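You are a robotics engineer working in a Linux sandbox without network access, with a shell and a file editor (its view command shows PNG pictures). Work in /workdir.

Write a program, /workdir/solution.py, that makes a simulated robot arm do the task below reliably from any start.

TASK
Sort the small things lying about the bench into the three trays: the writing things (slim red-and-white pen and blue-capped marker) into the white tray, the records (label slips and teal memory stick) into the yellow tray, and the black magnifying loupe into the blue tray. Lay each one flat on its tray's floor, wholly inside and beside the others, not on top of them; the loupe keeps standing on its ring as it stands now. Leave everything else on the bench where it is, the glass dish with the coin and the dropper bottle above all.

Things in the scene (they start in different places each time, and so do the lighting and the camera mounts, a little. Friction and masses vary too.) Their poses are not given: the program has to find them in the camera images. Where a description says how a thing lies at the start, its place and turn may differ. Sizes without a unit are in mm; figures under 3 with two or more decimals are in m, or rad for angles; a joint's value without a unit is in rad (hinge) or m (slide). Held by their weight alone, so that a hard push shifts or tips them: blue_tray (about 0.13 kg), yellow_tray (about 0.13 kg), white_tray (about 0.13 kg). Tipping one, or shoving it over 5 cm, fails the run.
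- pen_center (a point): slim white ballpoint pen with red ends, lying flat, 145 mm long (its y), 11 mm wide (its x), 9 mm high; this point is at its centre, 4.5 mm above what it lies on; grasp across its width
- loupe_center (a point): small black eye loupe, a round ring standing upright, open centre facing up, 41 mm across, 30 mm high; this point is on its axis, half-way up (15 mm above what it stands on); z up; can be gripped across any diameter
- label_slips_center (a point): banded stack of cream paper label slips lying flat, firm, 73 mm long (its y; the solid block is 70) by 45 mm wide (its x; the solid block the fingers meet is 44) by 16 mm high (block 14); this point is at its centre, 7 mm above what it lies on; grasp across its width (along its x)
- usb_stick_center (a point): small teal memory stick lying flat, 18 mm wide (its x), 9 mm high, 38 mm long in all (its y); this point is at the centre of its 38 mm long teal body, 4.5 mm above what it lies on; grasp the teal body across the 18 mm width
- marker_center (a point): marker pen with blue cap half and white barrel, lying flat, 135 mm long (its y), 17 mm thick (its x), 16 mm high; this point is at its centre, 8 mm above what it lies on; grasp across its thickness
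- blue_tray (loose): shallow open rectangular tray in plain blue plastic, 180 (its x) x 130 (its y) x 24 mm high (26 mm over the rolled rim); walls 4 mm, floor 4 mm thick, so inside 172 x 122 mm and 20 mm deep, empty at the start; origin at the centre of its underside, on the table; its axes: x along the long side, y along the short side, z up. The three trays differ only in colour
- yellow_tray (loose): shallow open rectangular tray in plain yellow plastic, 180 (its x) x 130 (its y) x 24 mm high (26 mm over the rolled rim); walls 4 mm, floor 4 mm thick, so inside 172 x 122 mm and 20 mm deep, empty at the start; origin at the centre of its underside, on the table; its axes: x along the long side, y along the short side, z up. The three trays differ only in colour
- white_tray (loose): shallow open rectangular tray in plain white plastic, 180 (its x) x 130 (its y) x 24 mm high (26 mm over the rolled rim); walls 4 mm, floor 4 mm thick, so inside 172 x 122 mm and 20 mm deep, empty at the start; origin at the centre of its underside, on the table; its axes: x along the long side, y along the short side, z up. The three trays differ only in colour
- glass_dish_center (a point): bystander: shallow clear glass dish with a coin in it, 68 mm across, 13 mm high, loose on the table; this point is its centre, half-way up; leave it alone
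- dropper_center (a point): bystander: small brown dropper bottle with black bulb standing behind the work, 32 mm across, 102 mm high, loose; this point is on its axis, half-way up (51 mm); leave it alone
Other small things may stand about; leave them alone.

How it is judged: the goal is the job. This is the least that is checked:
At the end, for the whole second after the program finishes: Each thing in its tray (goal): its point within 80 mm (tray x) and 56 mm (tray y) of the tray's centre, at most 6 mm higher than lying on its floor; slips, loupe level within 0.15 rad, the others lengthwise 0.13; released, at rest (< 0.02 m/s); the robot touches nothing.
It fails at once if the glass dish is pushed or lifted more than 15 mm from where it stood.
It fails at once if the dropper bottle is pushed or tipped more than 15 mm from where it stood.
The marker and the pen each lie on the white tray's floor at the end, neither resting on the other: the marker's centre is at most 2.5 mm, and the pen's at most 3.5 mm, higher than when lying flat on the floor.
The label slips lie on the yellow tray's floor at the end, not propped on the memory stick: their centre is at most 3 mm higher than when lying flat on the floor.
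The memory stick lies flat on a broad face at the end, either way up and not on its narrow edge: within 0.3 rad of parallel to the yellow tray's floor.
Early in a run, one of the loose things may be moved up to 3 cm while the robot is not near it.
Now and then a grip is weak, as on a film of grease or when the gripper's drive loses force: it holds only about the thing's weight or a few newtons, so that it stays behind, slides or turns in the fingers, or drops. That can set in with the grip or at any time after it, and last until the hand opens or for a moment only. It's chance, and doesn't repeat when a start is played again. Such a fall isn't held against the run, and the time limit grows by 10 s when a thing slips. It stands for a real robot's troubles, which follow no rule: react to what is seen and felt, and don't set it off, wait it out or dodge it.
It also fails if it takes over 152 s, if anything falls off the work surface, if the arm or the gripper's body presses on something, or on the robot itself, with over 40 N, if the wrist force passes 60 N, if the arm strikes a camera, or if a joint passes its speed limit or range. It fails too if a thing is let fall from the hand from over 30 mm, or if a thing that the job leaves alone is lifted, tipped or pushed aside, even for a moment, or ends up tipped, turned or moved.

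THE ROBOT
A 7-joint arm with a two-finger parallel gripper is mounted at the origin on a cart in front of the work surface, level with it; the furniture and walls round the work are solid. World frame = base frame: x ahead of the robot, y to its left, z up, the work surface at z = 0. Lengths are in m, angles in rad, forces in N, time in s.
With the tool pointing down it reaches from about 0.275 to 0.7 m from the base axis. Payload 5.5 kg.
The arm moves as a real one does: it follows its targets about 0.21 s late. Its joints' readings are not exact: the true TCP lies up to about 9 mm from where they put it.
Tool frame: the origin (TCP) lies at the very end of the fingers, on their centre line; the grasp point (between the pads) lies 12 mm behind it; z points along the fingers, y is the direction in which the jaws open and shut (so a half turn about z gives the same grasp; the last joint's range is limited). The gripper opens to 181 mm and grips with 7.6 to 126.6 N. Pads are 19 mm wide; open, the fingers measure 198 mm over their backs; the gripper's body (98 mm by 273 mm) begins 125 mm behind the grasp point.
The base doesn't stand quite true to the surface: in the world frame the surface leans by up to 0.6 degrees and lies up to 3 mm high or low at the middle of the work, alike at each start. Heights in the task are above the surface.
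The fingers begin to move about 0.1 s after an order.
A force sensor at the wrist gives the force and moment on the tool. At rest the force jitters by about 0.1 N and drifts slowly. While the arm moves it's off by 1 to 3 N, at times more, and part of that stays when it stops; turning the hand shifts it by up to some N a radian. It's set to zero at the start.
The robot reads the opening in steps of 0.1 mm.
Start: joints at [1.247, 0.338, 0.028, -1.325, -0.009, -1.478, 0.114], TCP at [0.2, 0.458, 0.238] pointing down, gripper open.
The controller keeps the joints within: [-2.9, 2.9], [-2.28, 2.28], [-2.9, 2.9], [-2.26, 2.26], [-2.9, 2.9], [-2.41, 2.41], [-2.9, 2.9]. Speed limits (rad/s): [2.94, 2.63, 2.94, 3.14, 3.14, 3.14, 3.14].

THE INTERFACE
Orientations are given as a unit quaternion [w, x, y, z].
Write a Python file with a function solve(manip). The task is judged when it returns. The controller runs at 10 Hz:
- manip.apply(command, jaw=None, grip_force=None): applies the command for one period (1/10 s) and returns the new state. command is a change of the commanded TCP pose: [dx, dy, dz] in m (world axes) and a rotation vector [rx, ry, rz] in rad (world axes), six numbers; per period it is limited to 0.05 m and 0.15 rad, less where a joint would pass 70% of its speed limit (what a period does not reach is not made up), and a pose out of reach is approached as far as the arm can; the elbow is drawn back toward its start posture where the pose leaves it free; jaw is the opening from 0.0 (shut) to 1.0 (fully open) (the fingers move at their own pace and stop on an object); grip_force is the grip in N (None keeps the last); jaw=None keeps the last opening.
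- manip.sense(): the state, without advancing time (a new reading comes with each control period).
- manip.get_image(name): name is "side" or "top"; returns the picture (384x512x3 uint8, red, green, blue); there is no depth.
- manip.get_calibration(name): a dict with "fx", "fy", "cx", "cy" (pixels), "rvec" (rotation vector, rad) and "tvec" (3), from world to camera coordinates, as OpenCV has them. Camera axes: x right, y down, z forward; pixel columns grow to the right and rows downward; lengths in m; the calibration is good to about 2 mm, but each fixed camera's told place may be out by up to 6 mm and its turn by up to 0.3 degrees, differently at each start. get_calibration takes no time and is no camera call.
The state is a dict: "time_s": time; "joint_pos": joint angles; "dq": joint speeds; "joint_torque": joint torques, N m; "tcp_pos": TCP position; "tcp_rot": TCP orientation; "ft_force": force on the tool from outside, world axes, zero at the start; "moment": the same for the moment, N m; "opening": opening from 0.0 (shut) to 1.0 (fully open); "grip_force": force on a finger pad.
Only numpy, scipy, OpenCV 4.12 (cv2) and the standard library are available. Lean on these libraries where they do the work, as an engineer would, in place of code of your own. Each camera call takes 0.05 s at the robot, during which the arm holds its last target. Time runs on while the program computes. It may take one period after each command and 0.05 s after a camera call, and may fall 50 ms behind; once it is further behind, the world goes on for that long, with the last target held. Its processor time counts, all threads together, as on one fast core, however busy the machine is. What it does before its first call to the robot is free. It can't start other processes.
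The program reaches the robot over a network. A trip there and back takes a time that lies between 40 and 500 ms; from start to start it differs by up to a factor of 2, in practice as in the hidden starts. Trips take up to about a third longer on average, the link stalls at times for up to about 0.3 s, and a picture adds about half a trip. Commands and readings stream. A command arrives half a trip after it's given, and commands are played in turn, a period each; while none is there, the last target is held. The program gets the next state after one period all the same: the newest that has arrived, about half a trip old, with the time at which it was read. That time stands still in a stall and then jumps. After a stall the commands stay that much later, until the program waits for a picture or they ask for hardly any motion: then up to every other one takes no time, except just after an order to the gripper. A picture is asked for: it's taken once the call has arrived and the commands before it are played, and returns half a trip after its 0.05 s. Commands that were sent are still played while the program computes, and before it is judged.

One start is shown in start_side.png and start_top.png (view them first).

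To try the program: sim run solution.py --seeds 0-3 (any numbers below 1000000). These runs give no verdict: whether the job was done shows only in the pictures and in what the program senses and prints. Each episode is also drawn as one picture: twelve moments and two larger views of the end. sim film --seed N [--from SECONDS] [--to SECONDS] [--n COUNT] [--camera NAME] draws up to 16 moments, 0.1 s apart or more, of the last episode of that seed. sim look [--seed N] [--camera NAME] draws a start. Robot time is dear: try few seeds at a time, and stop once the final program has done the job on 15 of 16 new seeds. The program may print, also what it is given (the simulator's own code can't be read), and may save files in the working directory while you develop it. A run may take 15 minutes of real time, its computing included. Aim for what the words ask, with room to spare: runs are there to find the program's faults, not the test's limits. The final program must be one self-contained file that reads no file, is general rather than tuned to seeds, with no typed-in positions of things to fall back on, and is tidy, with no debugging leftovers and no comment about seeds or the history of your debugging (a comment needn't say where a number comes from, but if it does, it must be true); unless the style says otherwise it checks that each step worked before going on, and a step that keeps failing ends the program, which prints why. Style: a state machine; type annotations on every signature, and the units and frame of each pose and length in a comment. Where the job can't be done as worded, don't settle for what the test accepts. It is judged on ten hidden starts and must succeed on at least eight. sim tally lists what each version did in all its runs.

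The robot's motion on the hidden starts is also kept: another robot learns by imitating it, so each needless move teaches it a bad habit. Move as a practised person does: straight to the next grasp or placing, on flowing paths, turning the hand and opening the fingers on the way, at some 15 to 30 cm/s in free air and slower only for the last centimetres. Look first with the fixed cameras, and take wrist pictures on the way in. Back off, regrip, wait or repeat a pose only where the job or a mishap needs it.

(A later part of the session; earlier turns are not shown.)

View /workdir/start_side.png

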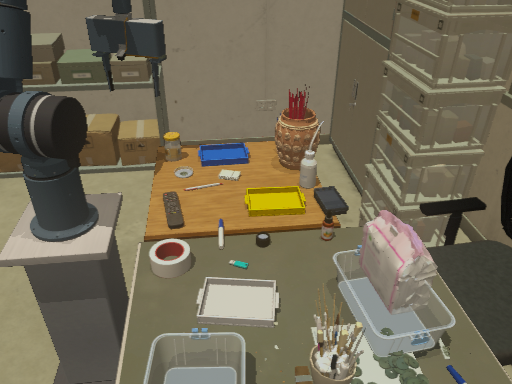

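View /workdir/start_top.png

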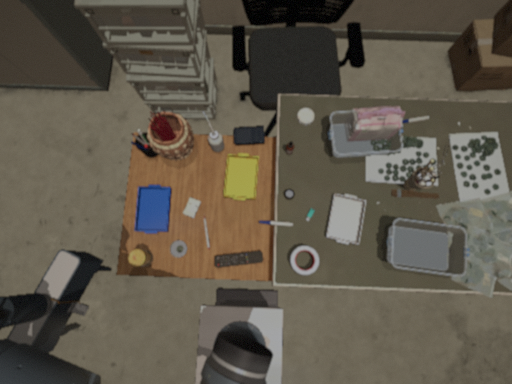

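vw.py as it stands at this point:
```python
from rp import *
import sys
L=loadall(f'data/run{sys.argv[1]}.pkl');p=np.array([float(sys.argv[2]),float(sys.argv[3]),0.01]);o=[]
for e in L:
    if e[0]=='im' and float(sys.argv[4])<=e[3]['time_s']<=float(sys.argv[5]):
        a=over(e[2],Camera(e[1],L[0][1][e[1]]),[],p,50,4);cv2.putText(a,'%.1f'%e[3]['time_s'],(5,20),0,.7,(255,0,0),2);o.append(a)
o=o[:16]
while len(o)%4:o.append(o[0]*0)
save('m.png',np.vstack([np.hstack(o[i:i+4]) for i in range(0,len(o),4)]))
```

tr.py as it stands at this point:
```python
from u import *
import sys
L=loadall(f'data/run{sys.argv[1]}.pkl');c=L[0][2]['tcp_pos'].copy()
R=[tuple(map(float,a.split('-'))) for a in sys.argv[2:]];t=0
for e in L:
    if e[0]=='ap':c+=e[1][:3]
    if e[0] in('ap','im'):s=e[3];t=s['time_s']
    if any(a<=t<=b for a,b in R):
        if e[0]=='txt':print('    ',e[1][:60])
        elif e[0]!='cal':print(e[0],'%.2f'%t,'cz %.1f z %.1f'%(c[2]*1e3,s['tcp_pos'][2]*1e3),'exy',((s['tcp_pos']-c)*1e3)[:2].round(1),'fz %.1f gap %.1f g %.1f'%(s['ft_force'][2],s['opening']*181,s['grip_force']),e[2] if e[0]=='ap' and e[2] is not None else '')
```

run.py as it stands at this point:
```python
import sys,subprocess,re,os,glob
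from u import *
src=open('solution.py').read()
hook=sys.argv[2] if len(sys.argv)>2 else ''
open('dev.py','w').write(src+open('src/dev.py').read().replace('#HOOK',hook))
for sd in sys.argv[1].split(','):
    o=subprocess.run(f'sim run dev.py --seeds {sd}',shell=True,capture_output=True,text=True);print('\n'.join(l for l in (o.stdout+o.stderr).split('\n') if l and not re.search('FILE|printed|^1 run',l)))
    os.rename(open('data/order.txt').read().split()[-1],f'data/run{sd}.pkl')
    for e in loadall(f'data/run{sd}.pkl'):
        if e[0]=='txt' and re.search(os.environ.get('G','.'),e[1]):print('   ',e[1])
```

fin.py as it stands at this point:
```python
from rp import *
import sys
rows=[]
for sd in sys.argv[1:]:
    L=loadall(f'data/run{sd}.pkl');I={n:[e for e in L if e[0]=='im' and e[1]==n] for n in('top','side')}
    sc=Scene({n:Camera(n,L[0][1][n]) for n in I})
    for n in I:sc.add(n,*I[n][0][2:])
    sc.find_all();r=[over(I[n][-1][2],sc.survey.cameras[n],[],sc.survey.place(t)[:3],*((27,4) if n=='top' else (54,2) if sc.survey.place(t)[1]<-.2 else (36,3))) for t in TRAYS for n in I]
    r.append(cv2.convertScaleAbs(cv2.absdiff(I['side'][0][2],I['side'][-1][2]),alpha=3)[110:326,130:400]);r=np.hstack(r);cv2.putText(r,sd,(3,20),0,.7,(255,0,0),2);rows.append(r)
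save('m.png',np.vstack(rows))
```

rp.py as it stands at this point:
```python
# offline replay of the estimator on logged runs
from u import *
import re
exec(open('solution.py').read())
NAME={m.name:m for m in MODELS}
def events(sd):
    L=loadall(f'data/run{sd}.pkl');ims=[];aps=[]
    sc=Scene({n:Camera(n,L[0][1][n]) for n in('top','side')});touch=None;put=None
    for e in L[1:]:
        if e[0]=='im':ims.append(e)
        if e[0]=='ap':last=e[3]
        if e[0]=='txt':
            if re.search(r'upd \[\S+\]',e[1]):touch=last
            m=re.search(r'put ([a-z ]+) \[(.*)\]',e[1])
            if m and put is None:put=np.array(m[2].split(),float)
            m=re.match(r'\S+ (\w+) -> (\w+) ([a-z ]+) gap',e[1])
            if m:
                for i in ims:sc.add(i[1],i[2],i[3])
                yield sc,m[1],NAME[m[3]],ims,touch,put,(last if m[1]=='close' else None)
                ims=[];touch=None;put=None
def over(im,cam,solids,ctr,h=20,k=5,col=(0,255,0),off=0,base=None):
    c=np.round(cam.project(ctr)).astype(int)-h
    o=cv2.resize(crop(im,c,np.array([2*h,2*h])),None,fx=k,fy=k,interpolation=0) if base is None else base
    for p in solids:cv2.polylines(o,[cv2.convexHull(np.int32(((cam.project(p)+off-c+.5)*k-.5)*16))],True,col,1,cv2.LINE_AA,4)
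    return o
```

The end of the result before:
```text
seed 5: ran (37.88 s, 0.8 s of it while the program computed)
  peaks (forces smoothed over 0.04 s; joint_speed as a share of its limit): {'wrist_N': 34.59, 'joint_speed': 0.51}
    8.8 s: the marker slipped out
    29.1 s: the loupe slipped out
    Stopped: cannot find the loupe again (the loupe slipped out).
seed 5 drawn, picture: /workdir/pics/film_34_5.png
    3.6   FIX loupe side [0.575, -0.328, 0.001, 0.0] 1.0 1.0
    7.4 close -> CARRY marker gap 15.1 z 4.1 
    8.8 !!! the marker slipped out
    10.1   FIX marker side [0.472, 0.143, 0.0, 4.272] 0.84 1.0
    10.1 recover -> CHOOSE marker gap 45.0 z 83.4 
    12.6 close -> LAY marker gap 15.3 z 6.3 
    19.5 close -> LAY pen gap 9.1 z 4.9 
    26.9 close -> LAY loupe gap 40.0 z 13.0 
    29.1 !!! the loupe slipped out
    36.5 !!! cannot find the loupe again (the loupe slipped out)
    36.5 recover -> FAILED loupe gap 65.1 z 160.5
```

```bash
cd /workdir; cp data/run5.pkl data/run5y.pkl; python3 vw.py 5 .56 -.4 26 40; python3 tr.py 5 21.3-23.6
```

View /workdir/m.png

```text
ap 21.35 cz 55.2 z 88.0 exy [ -7.9 -41.5] fz 2.1 gap 9.1 g 14.0 
ap 21.45 cz 40.8 z 83.0 exy [ -4.5 -26.7] fz -0.3 gap 9.1 g 14.0 
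ap 21.55 cz 29.6 z 74.8 exy [ -3.8 -14.7] fz 0.8 gap 9.1 g 14.0 
ap 21.65 cz 22.2 z 64.4 exy [-0.4 -6.2] fz -0.2 gap 9.1 g 14.0 
ap 21.76 cz 17.5 z 53.6 exy [ 5.1 -1.4] fz 1.5 gap 9.1 g 14.0 
ap 21.86 cz 14.4 z 40.9 exy [ 3.9 -1.6] fz -0.2 gap 9.1 g 14.0 
ap 21.95 cz 12.4 z 30.4 exy [ 1.3 -0.9] fz -0.9 gap 9.1 g 14.0 
ap 22.04 cz 11.1 z 23.1 exy [0.3 1.5] fz -0.2 gap 9.1 g 14.0 
ap 22.14 cz 10.2 z 18.2 exy [0.2 2.7] fz -0.7 gap 9.1 g 14.0 
ap 22.25 cz 9.7 z 15.1 exy [0.3 1.8] fz 0.1 gap 9.1 g 14.0 
ap 22.34 cz 9.3 z 13.3 exy [0.4 0.9] fz 0.0 gap 9.1 g 14.0 
ap 22.44 cz 8.9 z 11.9 exy [0.4 0.5] fz 0.3 gap 9.1 g 14.0 
ap 22.56 cz 8.6 z 10.6 exy [0.2 0.3] fz -0.1 gap 9.1 g 14.0 
ap 22.63 cz 8.2 z 9.9 exy [0.1 0.3] fz 0.1 gap 9.1 g 14.0 
ap 22.74 cz 7.8 z 8.9 exy [-0.1  0.2] fz 0.4 gap 9.1 g 14.0 
ap 22.86 cz 7.5 z 8.4 exy [-0.1  0.2] fz 25.1 gap 9.3 g 14.0 
     22.9   upd [-0.59] True 0.0012
     22.9 lay -> RELEASE pen gap 9.3 z 8.4 
ap 22.94 cz 12.4 z 7.9 exy [0.  0.2] fz 24.6 gap 9.3 g 14.0 0.11123244991757311
     22.9   put pen [6.230e-01 9.100e-02 5.000e-03 6.175e+00]
im 23.18 cz 12.4 z 7.3 exy [0.5 1.1] fz 3.7 gap 17.5 g 1.8 
     23.2 release -> CHOOSE pen gap 17.5 z 7.3 
     23.3 choose -> REACH loupe gap 17.5 z 7.3 ([0.575, -0.328, 0
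ap 23.36 cz 13.4 z 8.9 exy [0.6 0.4] fz 0.3 gap 20.0 g 0.0 
ap 23.45 cz 16.6 z 10.5 exy [0.5 0.1] fz -0.0 gap 20.1 g 0.0 
ap 23.55 cz 23.1 z 12.3 exy [0.5 0.1] fz -0.4 gap 20.1 g 0.0
```

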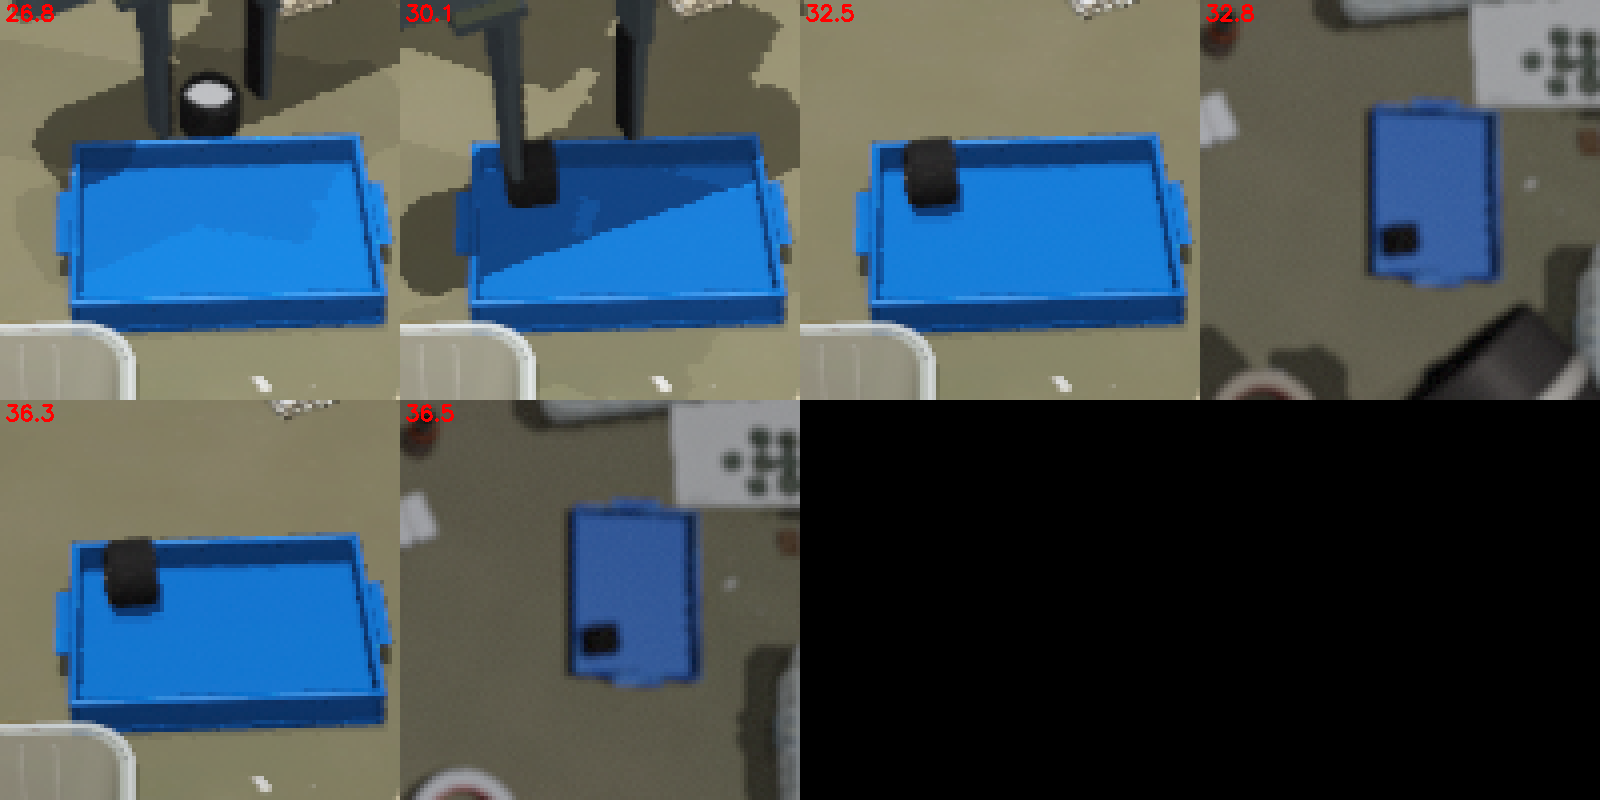

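```bash
cd /workdir; export G='!!!|FIX|GONE|close|recover'
python3 run.py 13 "AT={MARKER:.6,PEN:.08,STICK:.05,SLIPS:.7};$(cat hook.txt)"; python3 fin.py 13
```

View /workdir/m.png

```text
seed 13: ran (60.48 s, 1.49 s of it while the program computed)
  peaks (forces smoothed over 0.04 s; joint_speed as a share of its limit): {'wrist_N': 28.92, 'joint_speed': 0.43}
    9.9 s: the marker slipped out
    25.5 s: the memory stick slipped out
    42.3 s: the label slips slipped out
    55.2 s: the pen slipped out
    All five things are in their trays.
seed 13 drawn, picture: /workdir/pics/film_35_13.png
    7.5 close -> CARRY marker gap 15.4 z 6.3 
    9.9 !!! the marker slipped out
    13.0   FIX marker top [0.521, 0.207, 0.004, 0.722] 0.92 0.7
    13.0 recover -> CHOOSE marker gap 45.0 z 160.1 
    15.9 close -> LAY marker gap 15.5 z 6.5 
    19.4   FIX memory stick side [0.577, 0.229, 0.0, 1.302] 1.0 1.0
    22.9 close -> LAY memory stick gap 17.8 z 4.9 
    25.5 !!! the memory stick slipped out
    29.5   FIX memory stick top [0.591, 0.065, 0.004, 1.248] 0.64 1.0
    29.5 recover -> CHOOSE memory stick gap 46.0 z 160.7 
    33.6 close -> LAY loupe gap 40.0 z 11.4 
    40.2 close -> LAY label slips gap 44.9 z 6.9 
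    42.3 !!! the label slips slipped out
    42.7   FIX label slips side [0.583, -0.106, 0.001, 1.447] 0.88 1.0
    42.7 recover -> CHOOSE label slips gap 15.6 z 90.9 
    44.6 close -> LAY label slips gap 47.8 z 8.9 
    48.2   FIX pen side [0.56, -0.076, 0.001, 0.177] 1.0 1.0
    51.7 close -> CARRY pen gap 9.4 z 4.0 
    55.2 !!! the pen slipped out
    58.3   FIX pen top [0.599, 0.416, 0.004, -0.005] 0.89 1.0
    58.3 recover -> CHOOSE pen gap 39.0 z 160.3 
    59.0   FIX marker top [0.587, 0.373, 0.004, 0.14] 0.79 1.0
    59.0   FIX loupe top [0.45, -0.417, 0.004, 0.0] 0.74 1.0
    59.0   FIX label slips top [0.677, 0.043, 0.004, 1.261] 0.97 1.0
    59.1   FIX pen top [0.598, 0.415, 0.004, 3.132] 0.9 1.0
```

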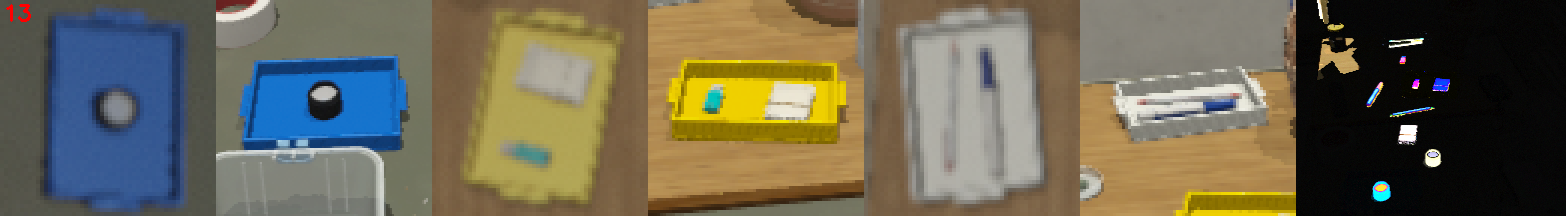

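```bash
cd /workdir; cat > t7.py <<'E'
from rp import *
import time
for s in range(16):
    d=load(s);sc=Scene({n:Camera(n,d[n+'_cal']) for n in('top','side')})
    for n in('top','side'): sc.add(n,d[n][0],d['s'])
    sc.find_all();pl=Planner(sc);h=np.r_[.2,.458,.238,1.16,0];todo=list(GOALS);o=[]
    while todo:
        m=pl.next_thing(todo,h);todo.remove(m);g,p=pl.grasp(m,h);a=pl.path(h,p);sp,h=pl.laying(m,g,p,[]);b=pl.path(p,h)
        room=sc.room(np.vstack([footprint(m),finger_prints(g,g.release_gap)])@turn(sp[3]).T+sp[:3],m,GOALS[m]).min();sc.survey.put(m,sp)
        q=np.array([joints_for(x) for x in(*a[::4],*b[::4])])
        o.append(f"{m.name[:4]} s{g.slack*1e3:.0f} r{room*1e3:.0f} h{min(99,pl.headroom(np.vstack([a,b])).min()*1e3):.0f} t{g.tilt:.2g} e{abs(q[:,3]).min():.1f} w{abs(q[:,6]).max():.1f}{' LONG' if g.width>m.size[1] else ''}")
    print(s,' | '.join(o))
E
python3 t7.py; awk 'length>120{print FILENAME": "FNR}' solution.py; sed -n '/^class State/,$p' solution.py
```

```text
0 mark s14 r17 h99 t0 e1.2 w1.4 | memo s14 r14 h42 t0 e1.0 w0.9 | loup s14 r26 h99 t0 e1.1 w0.4 | labe s14 r17 h36 t0 e1.1 w0.8 | pen s14 r13 h85 t0 e1.0 w1.1
1 pen s14 r13 h80 t0 e0.9 w0.9 | labe s14 r11 h56 t0 e0.8 w0.6 LONG | memo s14 r14 h95 t0 e0.8 w0.4 | loup s14 r26 h83 t0 e1.1 w0.4 | mark s14 r14 h70 t0 e0.8 w1.2
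2 mark s14 r17 h93 t0 e1.1 w1.1 | memo s14 r14 h99 t0 e1.1 w0.8 | pen s14 r13 h99 t0 e1.0 w0.9 | labe s14 r17 h86 t0 e1.0 w0.6 | loup s14 r25 h39 t0 e0.9 w0.4
3 mark s14 r17 h99 t0 e1.2 w0.7 | memo s14 r14 h97 t0 e0.9 w0.6 | labe s14 r17 h99 t0 e0.9 w0.4 | loup s10 r25 h45 t0 e1.0 w0.4 | pen s14 r13 h45 t0 e1.0 w1.2
4 mark s14 r17 h68 t0 e1.1 w1.6 | memo s14 r17 h22 t0.15 e0.8 w1.7 | labe s14 r17 h99 t-0.15 e0.8 w1.0 | loup s14 r26 h99 t0 e1.0 w0.5 | pen s14 r13 h80 t0 e1.0 w1.1
5 mark s14 r17 h82 t0 e1.2 w0.7 | pen s14 r13 h33 t0 e1.2 w1.3 | loup s12 r25 h48 t0 e0.9 w0.4 | labe s14 r17 h29 t0 e0.9 w1.1 | memo s8 r26 h32 t0 e0.9 w0.8 LONG
6 loup s14 r25 h99 t0 e1.1 w0.8 | memo s14 r14 h99 t0 e1.2 w0.8 | labe s14 r17 h32 t-0.3 e1.4 w1.4 | pen s11 r13 h79 t0 e1.0 w1.2 | mark s14 r13 h79 t0 e1.0 w1.5
7 pen s14 r13 h71 t0 e0.8 w0.8 | labe s14 r17 h59 t0 e0.8 w0.7 | memo s14 r14 h99 t0 e1.3 w0.3 | loup s14 r26 h99 t0 e1.1 w0.4 | mark s14 r14 h85 t-0.15 e1.0 w1.2
8 loup s14 r25 h81 t0 e1.1 w0.2 | mark s14 r17 h38 t0 e1.1 w0.7 | pen s14 r13 h38 t0 e1.1 w1.2 | labe s14 r16 h29 t0 e1.0 w1.6 | memo s14 r14 h99 t-0.15 e0.9 w1.0
9 mark s14 r17 h99 t0 e1.1 w0.9 | memo s12 r14 h29 t0 e0.9 w0.9 | loup s14 r25 h99 t0 e1.2 w0.5 | labe s14 r17 h85 t0 e0.8 w1.3 | pen s14 r13 h84 t0 e0.9 w1.0
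10 mark s14 r17 h99 t0 e1.3 w0.7 | loup s14 r26 h99 t0 e1.0 w0.7 | labe s14 r17 h33 t0 e0.9 w0.8 | memo s14 r14 h34 t0 e0.9 w0.4 | pen s14 r13 h80 t0 e1.2 w1.4
11 pen s14 r13 h47 t0 e1.0 w0.7 | memo s14 r14 h47 t0 e1.0 w0.6 | labe s14 r15 h99 t-0.15 e0.9 w1.3 | mark s13 r13 h62 t0 e0.9 w1.2 | loup s14 r25 h62 t0 e1.0 w0.5
12 mark s14 r17 h98 t0 e1.3 w0.5 | memo s14 r17 h23 t-0.45 e1.2 w1.9 | loup s14 r25 h48 t0 e1.2 w1.9 | labe s14 r17 h48 t0 e0.8 w1.1 | pen s14 r13 h48 t0 e0.9 w1.5
13 mark s14 r17 h64 t0 e0.8 w1.0 | memo s14 r17 h24 t0 e0.8 w1.2 | loup s14 r25 h65 t0 e1.0 w1.2 | labe s14 r15 h45 t0 e1.0 w1.6 | pen s14 r13 h45 t-0.15 e1.0 w1.2
14 mark s14 r17 h89 t0 e0.8 w0.8 | labe s12 r15 h57 t0 e0.8 w1.4 | memo s14 r18 h29 t0 e0.7 w0.9 | loup s14 r30 h29 t0 e0.8 w0.9 | pen s14 r13 h37 t-0.15 e0.9 w1.6
15 mark s14 r17 h70 t0 e1.1 w0.7 | memo s14 r14 h69 t0 e0.7 w1.1 | labe s14 r17 h99 t0 e1.2 w1.1 | pen s14 r13 h44 t0 e1.0 w0.6 | loup s14 r27 h44 t0 e1.0 w0.2
solution.py: 884
class State(Enum):
    SURVEY = auto()  # find everything
    CHOOSE = auto()  # decide on the next thing
    APPROACH = auto()  # move over it and check where it and the fingers are
    REACH = auto()  # bring the open fingers down round it
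    CLOSE = auto()  # grip it and check its width
    CARRY = auto()  # take it over its tray and check that the tray is still there
    LAY = auto()  # bring it down until it touches the tray's floor
    HALT = auto()  # the jaws are closing further: stop, and feel whether it is still held
    BALK = auto()  # it met something above the tray's floor: lift it and choose another spot
    RELEASE = auto()  # let go
    RECOVER = auto()  # find it again after a miss or a slip
    INSPECT = auto()  # check that none of the things is still to be seen outside its tray
    DONE = auto()
    FAILED = auto()


class Sorter:
    """The state machine. Each state's method does one step, checks it and names the next state."""

    TRIES = 5  # grasps of one thing
    DEADLINE = 140.0  # no new grasp is begun after this (s)
    SETTLED = 12.0  # until then, things may be moved at any moment (s)
    TOUCH, BLOCKED = 2.0, 9.0  # rise in force (N) that is a touch when slow, and at any speed

    def __init__(self, manip: Any) -> None:
        self.manip = manip
        self.scene = Scene({name: Camera(name, manip.get_calibration(name)) for name in ("top", "side")})
        self.survey = self.scene.survey
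        self.planner = Planner(self.scene)
        self.hand = Hand(manip)
        self.todo = list(GOALS)
        self.confirmed: set[Model] = set()  # found at their known places since the last release
        self.tries = dict.fromkeys(GOALS, 0)
        self.trouble = ""  # what last went wrong
        self.thing = self.todo[0]
        self.grip = Grip(0.0, 0.0, 0.0)
        self.target = np.zeros(5)  # true hand pose aimed for, TCP level with the thing's underside
        self.spot = np.zeros(4)  # place in the tray that the thing is taken to
        self.bad_spots: list[Array] = []  # places where it would not go down
        self.held_z = 0.0  # read TCP height at the grasp, less the tray floor if on one (m)
        self.held_row = np.zeros_like(self.survey.mean)  # see surface_row, at the grasp

    def run(self) -> None:
        """Step through the states until the job is done or has failed."""
        steps = {State.SURVEY: self.first_look, State.CHOOSE: self.choose, State.APPROACH: self.approach,
                 State.REACH: self.reach, State.CLOSE: self.close, State.CARRY: self.carry, State.LAY: self.lay,
                 State.HALT: self.halt, State.BALK: self.balk, State.RELEASE: self.release,
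                 State.RECOVER: self.recover, State.INSPECT: self.inspect}
        state = State.SURVEY
        while state in steps:
            state = steps[state]()
        print("All five things are in their trays." if state is State.DONE else f"Stopped: {self.trouble}.")

    def is_certain(self, model: Model) -> bool:
        """Whether the hand may go down on a thing or into a tray without another look."""
        return model in self.confirmed and self.hand.state["time_s"] > self.SETTLED

    @property
    def holding(self) -> bool:
        """Whether the thing still keeps the jaws apart."""
        return self.hand.gap > self.grip.width - 0.004

    def report(self, trouble: str, state: State) -> State:
        """Note what went wrong, and pass on the state that deals with it."""
        self.trouble = trouble
        if state is not State.FAILED:
            print(f"{self.hand.state['time_s']:.1f} s: {trouble}")
        return state

    def look(self, *names: str) -> None:
        """Take a picture with each of these cameras."""
        for name in names:
            image = self.manip.get_image(name)
            self.hand.state = self.manip.sense()
            self.scene.add(name, image, self.hand.state)

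    def surface_row(self, joints: Array, point: Array) -> Array:
        """How the read TCP height on the bench at a point (m, world) depends on the survey's state."""
        return self.survey.bench_row(point) - self.survey.arm_rows(joints)[2]

    def aim(self) -> tuple[Array, Array]:
        """The hand pose to command for the target's x and y, and surface_row there."""
        joints = joints_for(self.target)
        pose = self.target.copy()
        pose[:3] -= self.survey.arm_error(joints)
        return pose, self.surface_row(joints, self.target)

    def plan_laying(self) -> None:
        """Aim for the best spot in its tray for the thing in the hand."""
        self.spot, self.target = self.planner.laying(self.thing, self.grip, self.hand.pose, self.bad_spots)

    def rise(self, z: float) -> None:
        """Go straight up to a TCP height (m), if below it."""
        start = self.hand.pose
        if start[2] < z - 0.01:
            for pose in smooth_path([start, np.r_[start[:2], z, start[3:]]]):
                self.hand.step(pose)

    def first_look(self) -> State:
        self.look("top", "side")
        missing = self.scene.find_all()
        if missing:
            return self.report("cannot find the " + ", ".join(model.name for model in missing), State.FAILED)
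        for name in ("top", "side"):
            self.scene.sight_fingers(name, self.hand.state)
        return State.CHOOSE

    def keep_track(self, models: list[Model]) -> list[Model]:
        """Confirm or follow these things in the latest side picture; returns those that have vanished."""
        verdicts = {model: self.scene.follow(model) for model in models}
        gone = [model for model in models if verdicts[model] is False]
        if gone:
            self.look("top")
        for model in gone:
            verdicts[model] = self.scene.relocate(model, "top") or self.scene.relocate(model, "side")
        self.confirmed |= {model for model in models if verdicts[model]}
        return [model for model in gone if not verdicts[model]]

    def choose(self) -> State:
        if not self.todo:
            return State.INSPECT
        retry = self.thing in self.todo and self.tries[self.thing] in (1, 2)
        if not retry:
            self.thing = self.planner.next_thing(self.todo, self.hand.pose)
        self.tries[self.thing] += 1
        if self.tries[self.thing] > self.TRIES or self.hand.state["time_s"] > self.DEADLINE:
            self.rise(TRAVEL_Z)
            return self.report(f"no tries or time left for the {self.thing.name} ({self.trouble})", State.FAILED)
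        self.grip, self.target = self.planner.grasp(self.thing, self.hand.pose)
        return State.REACH if self.is_certain(self.thing) and self.grip.slack > 0.009 else State.APPROACH

    def approach(self) -> State:
        hand, (hover, _) = self.hand, self.aim()
        hover[2] = HOVER_Z
        for pose in self.planner.path(hand.pose, hover)[:-1]:
            hand.step(pose, self.grip.gap if hand.is_up else None)
        self.look("side")
        self.scene.sight_fingers("side", hand.state)
        if self.thing in self.keep_track([*TRAYS, *self.todo]):
            return self.report(f"the {self.thing.name} is not where it was", State.RECOVER)
        self.grip, self.target = self.planner.grasp(self.thing, hand.pose)
        return State.REACH

    def reach(self) -> State:
        hand, survey, (end, row) = self.hand, self.survey, self.aim()
        base = survey.rest[self.thing] + PAD_WIDTH / 2 * abs(np.sin(self.grip.tilt))
        touch_z, doubt = row @ survey.mean + base, np.hypot(survey.spread(row), 0.0003)
        wanted, most = TIP_HEIGHT[self.thing]
        # The fingers feel for the surface only while its height is too uncertain for this thing.
        stop = wanted if wanted + 2.5 * doubt < most else -4 * doubt - 0.003
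        stages = [(touch_z + max(3 * doubt + 0.0005, wanted - 0.001), touch_z + stop)]  # creep from, to
        if self.grip.slack < 0.004:  # the fingers may meet a tray's rim
            rim_z = row @ survey.mean + WHITE_TRAY.size[2]
            stages.insert(0, (rim_z + 0.002, rim_z - 0.006))
        for creep_z, end[2] in stages:
            for slow in hand.descent(self.planner.path(hand.pose, end), creep_z, 0.0025, self.grip.gap):
                if hand.is_over(end) and hand.push > (self.TOUCH if slow else self.BLOCKED):
                    z = hand.z
                    hand.step_z(z + wanted + 0.007)  # one long step frees the joints from their friction
                    if z > touch_z + 0.007:
                        return self.report(f"the fingers met something by the {self.thing.name}", State.RECOVER)
                    if abs(z - touch_z) > 3 * doubt:
                        survey.distrust_height()
                    survey.update(np.array([z - touch_z]), row[None], np.eye(1) * 0.0003 ** 2)
                    hand.step_z(z + wanted)
                    return State.CLOSE
        return State.CLOSE

    def close(self) -> State:
        hand = self.hand
        hand.step(hand.pose, 0.0)
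        self.look("side")
        self.keep_track([GOALS[self.thing]])
        for _ in range(15):
            before = hand.gap
            hand.step(hand.pose)
            gripping = hand.state["grip_force"] > 0.7 * GRIP_FORCE and hand.gap < self.grip.width + 0.003
            stopped = not hand.stalled and abs(hand.gap - before) < 0.0003 and hand.gap < self.grip.gap - 0.002
            if gripping or stopped:
                break
        if not 0.6 * self.grip.width < hand.gap < self.grip.width + 0.008:
            self.survey.distrust_height()
            return self.report(f"the jaws closed to {hand.gap * 1000:.0f} mm on the {self.thing.name}", State.RECOVER)
        self.grip.width = hand.gap
        self.held_z = hand.z - self.survey.rest[self.thing]
        self.held_row = self.surface_row(hand.state["joint_pos"], self.target)
        self.bad_spots = []
        self.plan_laying()
        return State.LAY if self.is_certain(GOALS[self.thing]) else State.CARRY

    def carry(self) -> State:
        hand, (hover, _) = self.hand, self.aim()
        hover[2] = HOVER_Z + self.held_z
        for pose in self.planner.path(hand.pose, hover)[:-1]:
            hand.step(pose)
            if not self.holding:
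                return State.HALT
        self.look("side")
        self.keep_track([GOALS[self.thing]])
        self.plan_laying()
        return State.LAY

    def lay(self) -> State:
        hand, survey, (end, row) = self.hand, self.survey, self.aim()
        row -= self.held_row
        touch_z, doubt = self.held_z + TRAY_FLOOR + row @ survey.mean, np.hypot(survey.spread(row), 0.0003)
        # A thing that reaches below the fingertips slides between them, which softens the touch.
        give = self.held_z - self.held_row @ survey.mean - 2 * survey.spread(self.held_row)  # m
        give = np.clip(give - PAD_WIDTH / 2 * abs(np.sin(self.grip.tilt)), 0.0, 0.003)
        end[2] = touch_z - 3 * doubt - 0.004
        creep_z = touch_z + max(3 * doubt - give / 2, 0.0005)
        for slow in hand.descent(self.planner.path(hand.pose, end), creep_z, 0.003 + give):
            if not self.holding:
                return State.HALT
            if hand.is_over(end) and hand.push > (self.TOUCH if slow else self.BLOCKED):
                # A slightly early touch is on a neighbour, or else the thing has slid in the fingers.
                early = hand.z - touch_z
                if early > 0.013 or (early > 0.006 and not self.bad_spots):
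                    return State.BALK
                survey.update(np.array([early]), row[None], np.eye(1) * 0.0012 ** 2)
                break
        return State.RELEASE

    def halt(self) -> State:
        hand = self.hand
        z = np.clip(hand.z + 0.005, hand.pose[2], hand.pose[2] + 0.03)  # keep off a thing that has fallen
        for _ in range(3):
            hand.step_z(z)
        if hand.gap < 0.004:
            return self.report(f"the {self.thing.name} slipped out", State.RECOVER)
        closing = hand.gap < self.grip.width - 0.001 or hand.stalled
        self.grip.width = hand.gap
        return State.HALT if closing else self.report(f"the {self.thing.name} shifted in the fingers", State.LAY)

    def balk(self) -> State:
        tray = GOALS[self.thing]
        self.tries[self.thing] += 1
        self.bad_spots.append(self.spot)
        self.hand.step_z(self.hand.z + 0.010)
        self.rise(HOVER_Z)
        self.look("side")
        self.keep_track([tray])
        self.plan_laying()
        return self.report(f"the {self.thing.name} does not go down into the {tray.name}",
                           State.LAY if self.tries[self.thing] <= self.TRIES else State.FAILED)

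    def release(self) -> State:
        hand = self.hand
        hand.step_z(hand.z + 0.004, self.grip.release_gap)  # take the load off the tray
        self.survey.put(self.thing, self.spot)
        self.todo.remove(self.thing)
        self.confirmed = {GOALS[self.thing]}
        if self.todo:
            self.look("side")
            self.keep_track([*(tray for tray in TRAYS if tray is not GOALS[self.thing]), *self.todo])
        for _ in range(20):
            if hand.gap > self.grip.width + 0.003:
                return State.CHOOSE
            hand.step(hand.pose)
        return self.report("the jaws do not open", State.FAILED)

    def recover(self) -> State:
        hand, scene, thing = self.hand, self.scene, self.thing
        trail = np.array([self.survey.place(thing)[:3], hand.state["tcp_pos"] * [1, 1, 0]])  # m, world
        scene.forget(thing)
        hand.step(hand.pose, self.grip.gap)
        self.rise(TRAVEL_Z)
        self.look("side")
        found = scene.find_beside(thing, trail[0])
        for radius, aside in zip((0.2, 0.5), () if found else self.planner.lookouts(hand.pose, trail)):
            for pose in self.planner.path(hand.pose, aside):
                hand.step(pose)
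            self.look("side", "top")
            found = scene.find_along(thing, trail, radius)
            if found:
                break
        if not found:
            return self.report(f"cannot find the {thing.name} again ({self.trouble})", State.FAILED)
        self.confirmed.add(thing)
        if scene.is_sorted(thing):
            self.todo.remove(thing)
        return State.CHOOSE

    def inspect(self) -> State:
        self.rise(TRAVEL_Z)
        self.look("side", "top")
        for model in GOALS:
            laid = self.survey.place(model)
            self.scene.forget(model)
            found = self.scene.search(model, self.scene.within(0.27, 0.8), 0.72)
            if found and self.scene.tray_of(model) is not GOALS[model]:
                self.todo.append(model)
                return self.report(f"the {model.name} is not in its tray", State.CHOOSE)
            self.survey.put(model, laid)
        return State.DONE


def solve(manip: Any) -> None:
    """Sort the things on the bench into their trays."""
    cv2.setNumThreads(1)
    Sorter(manip).run()
```

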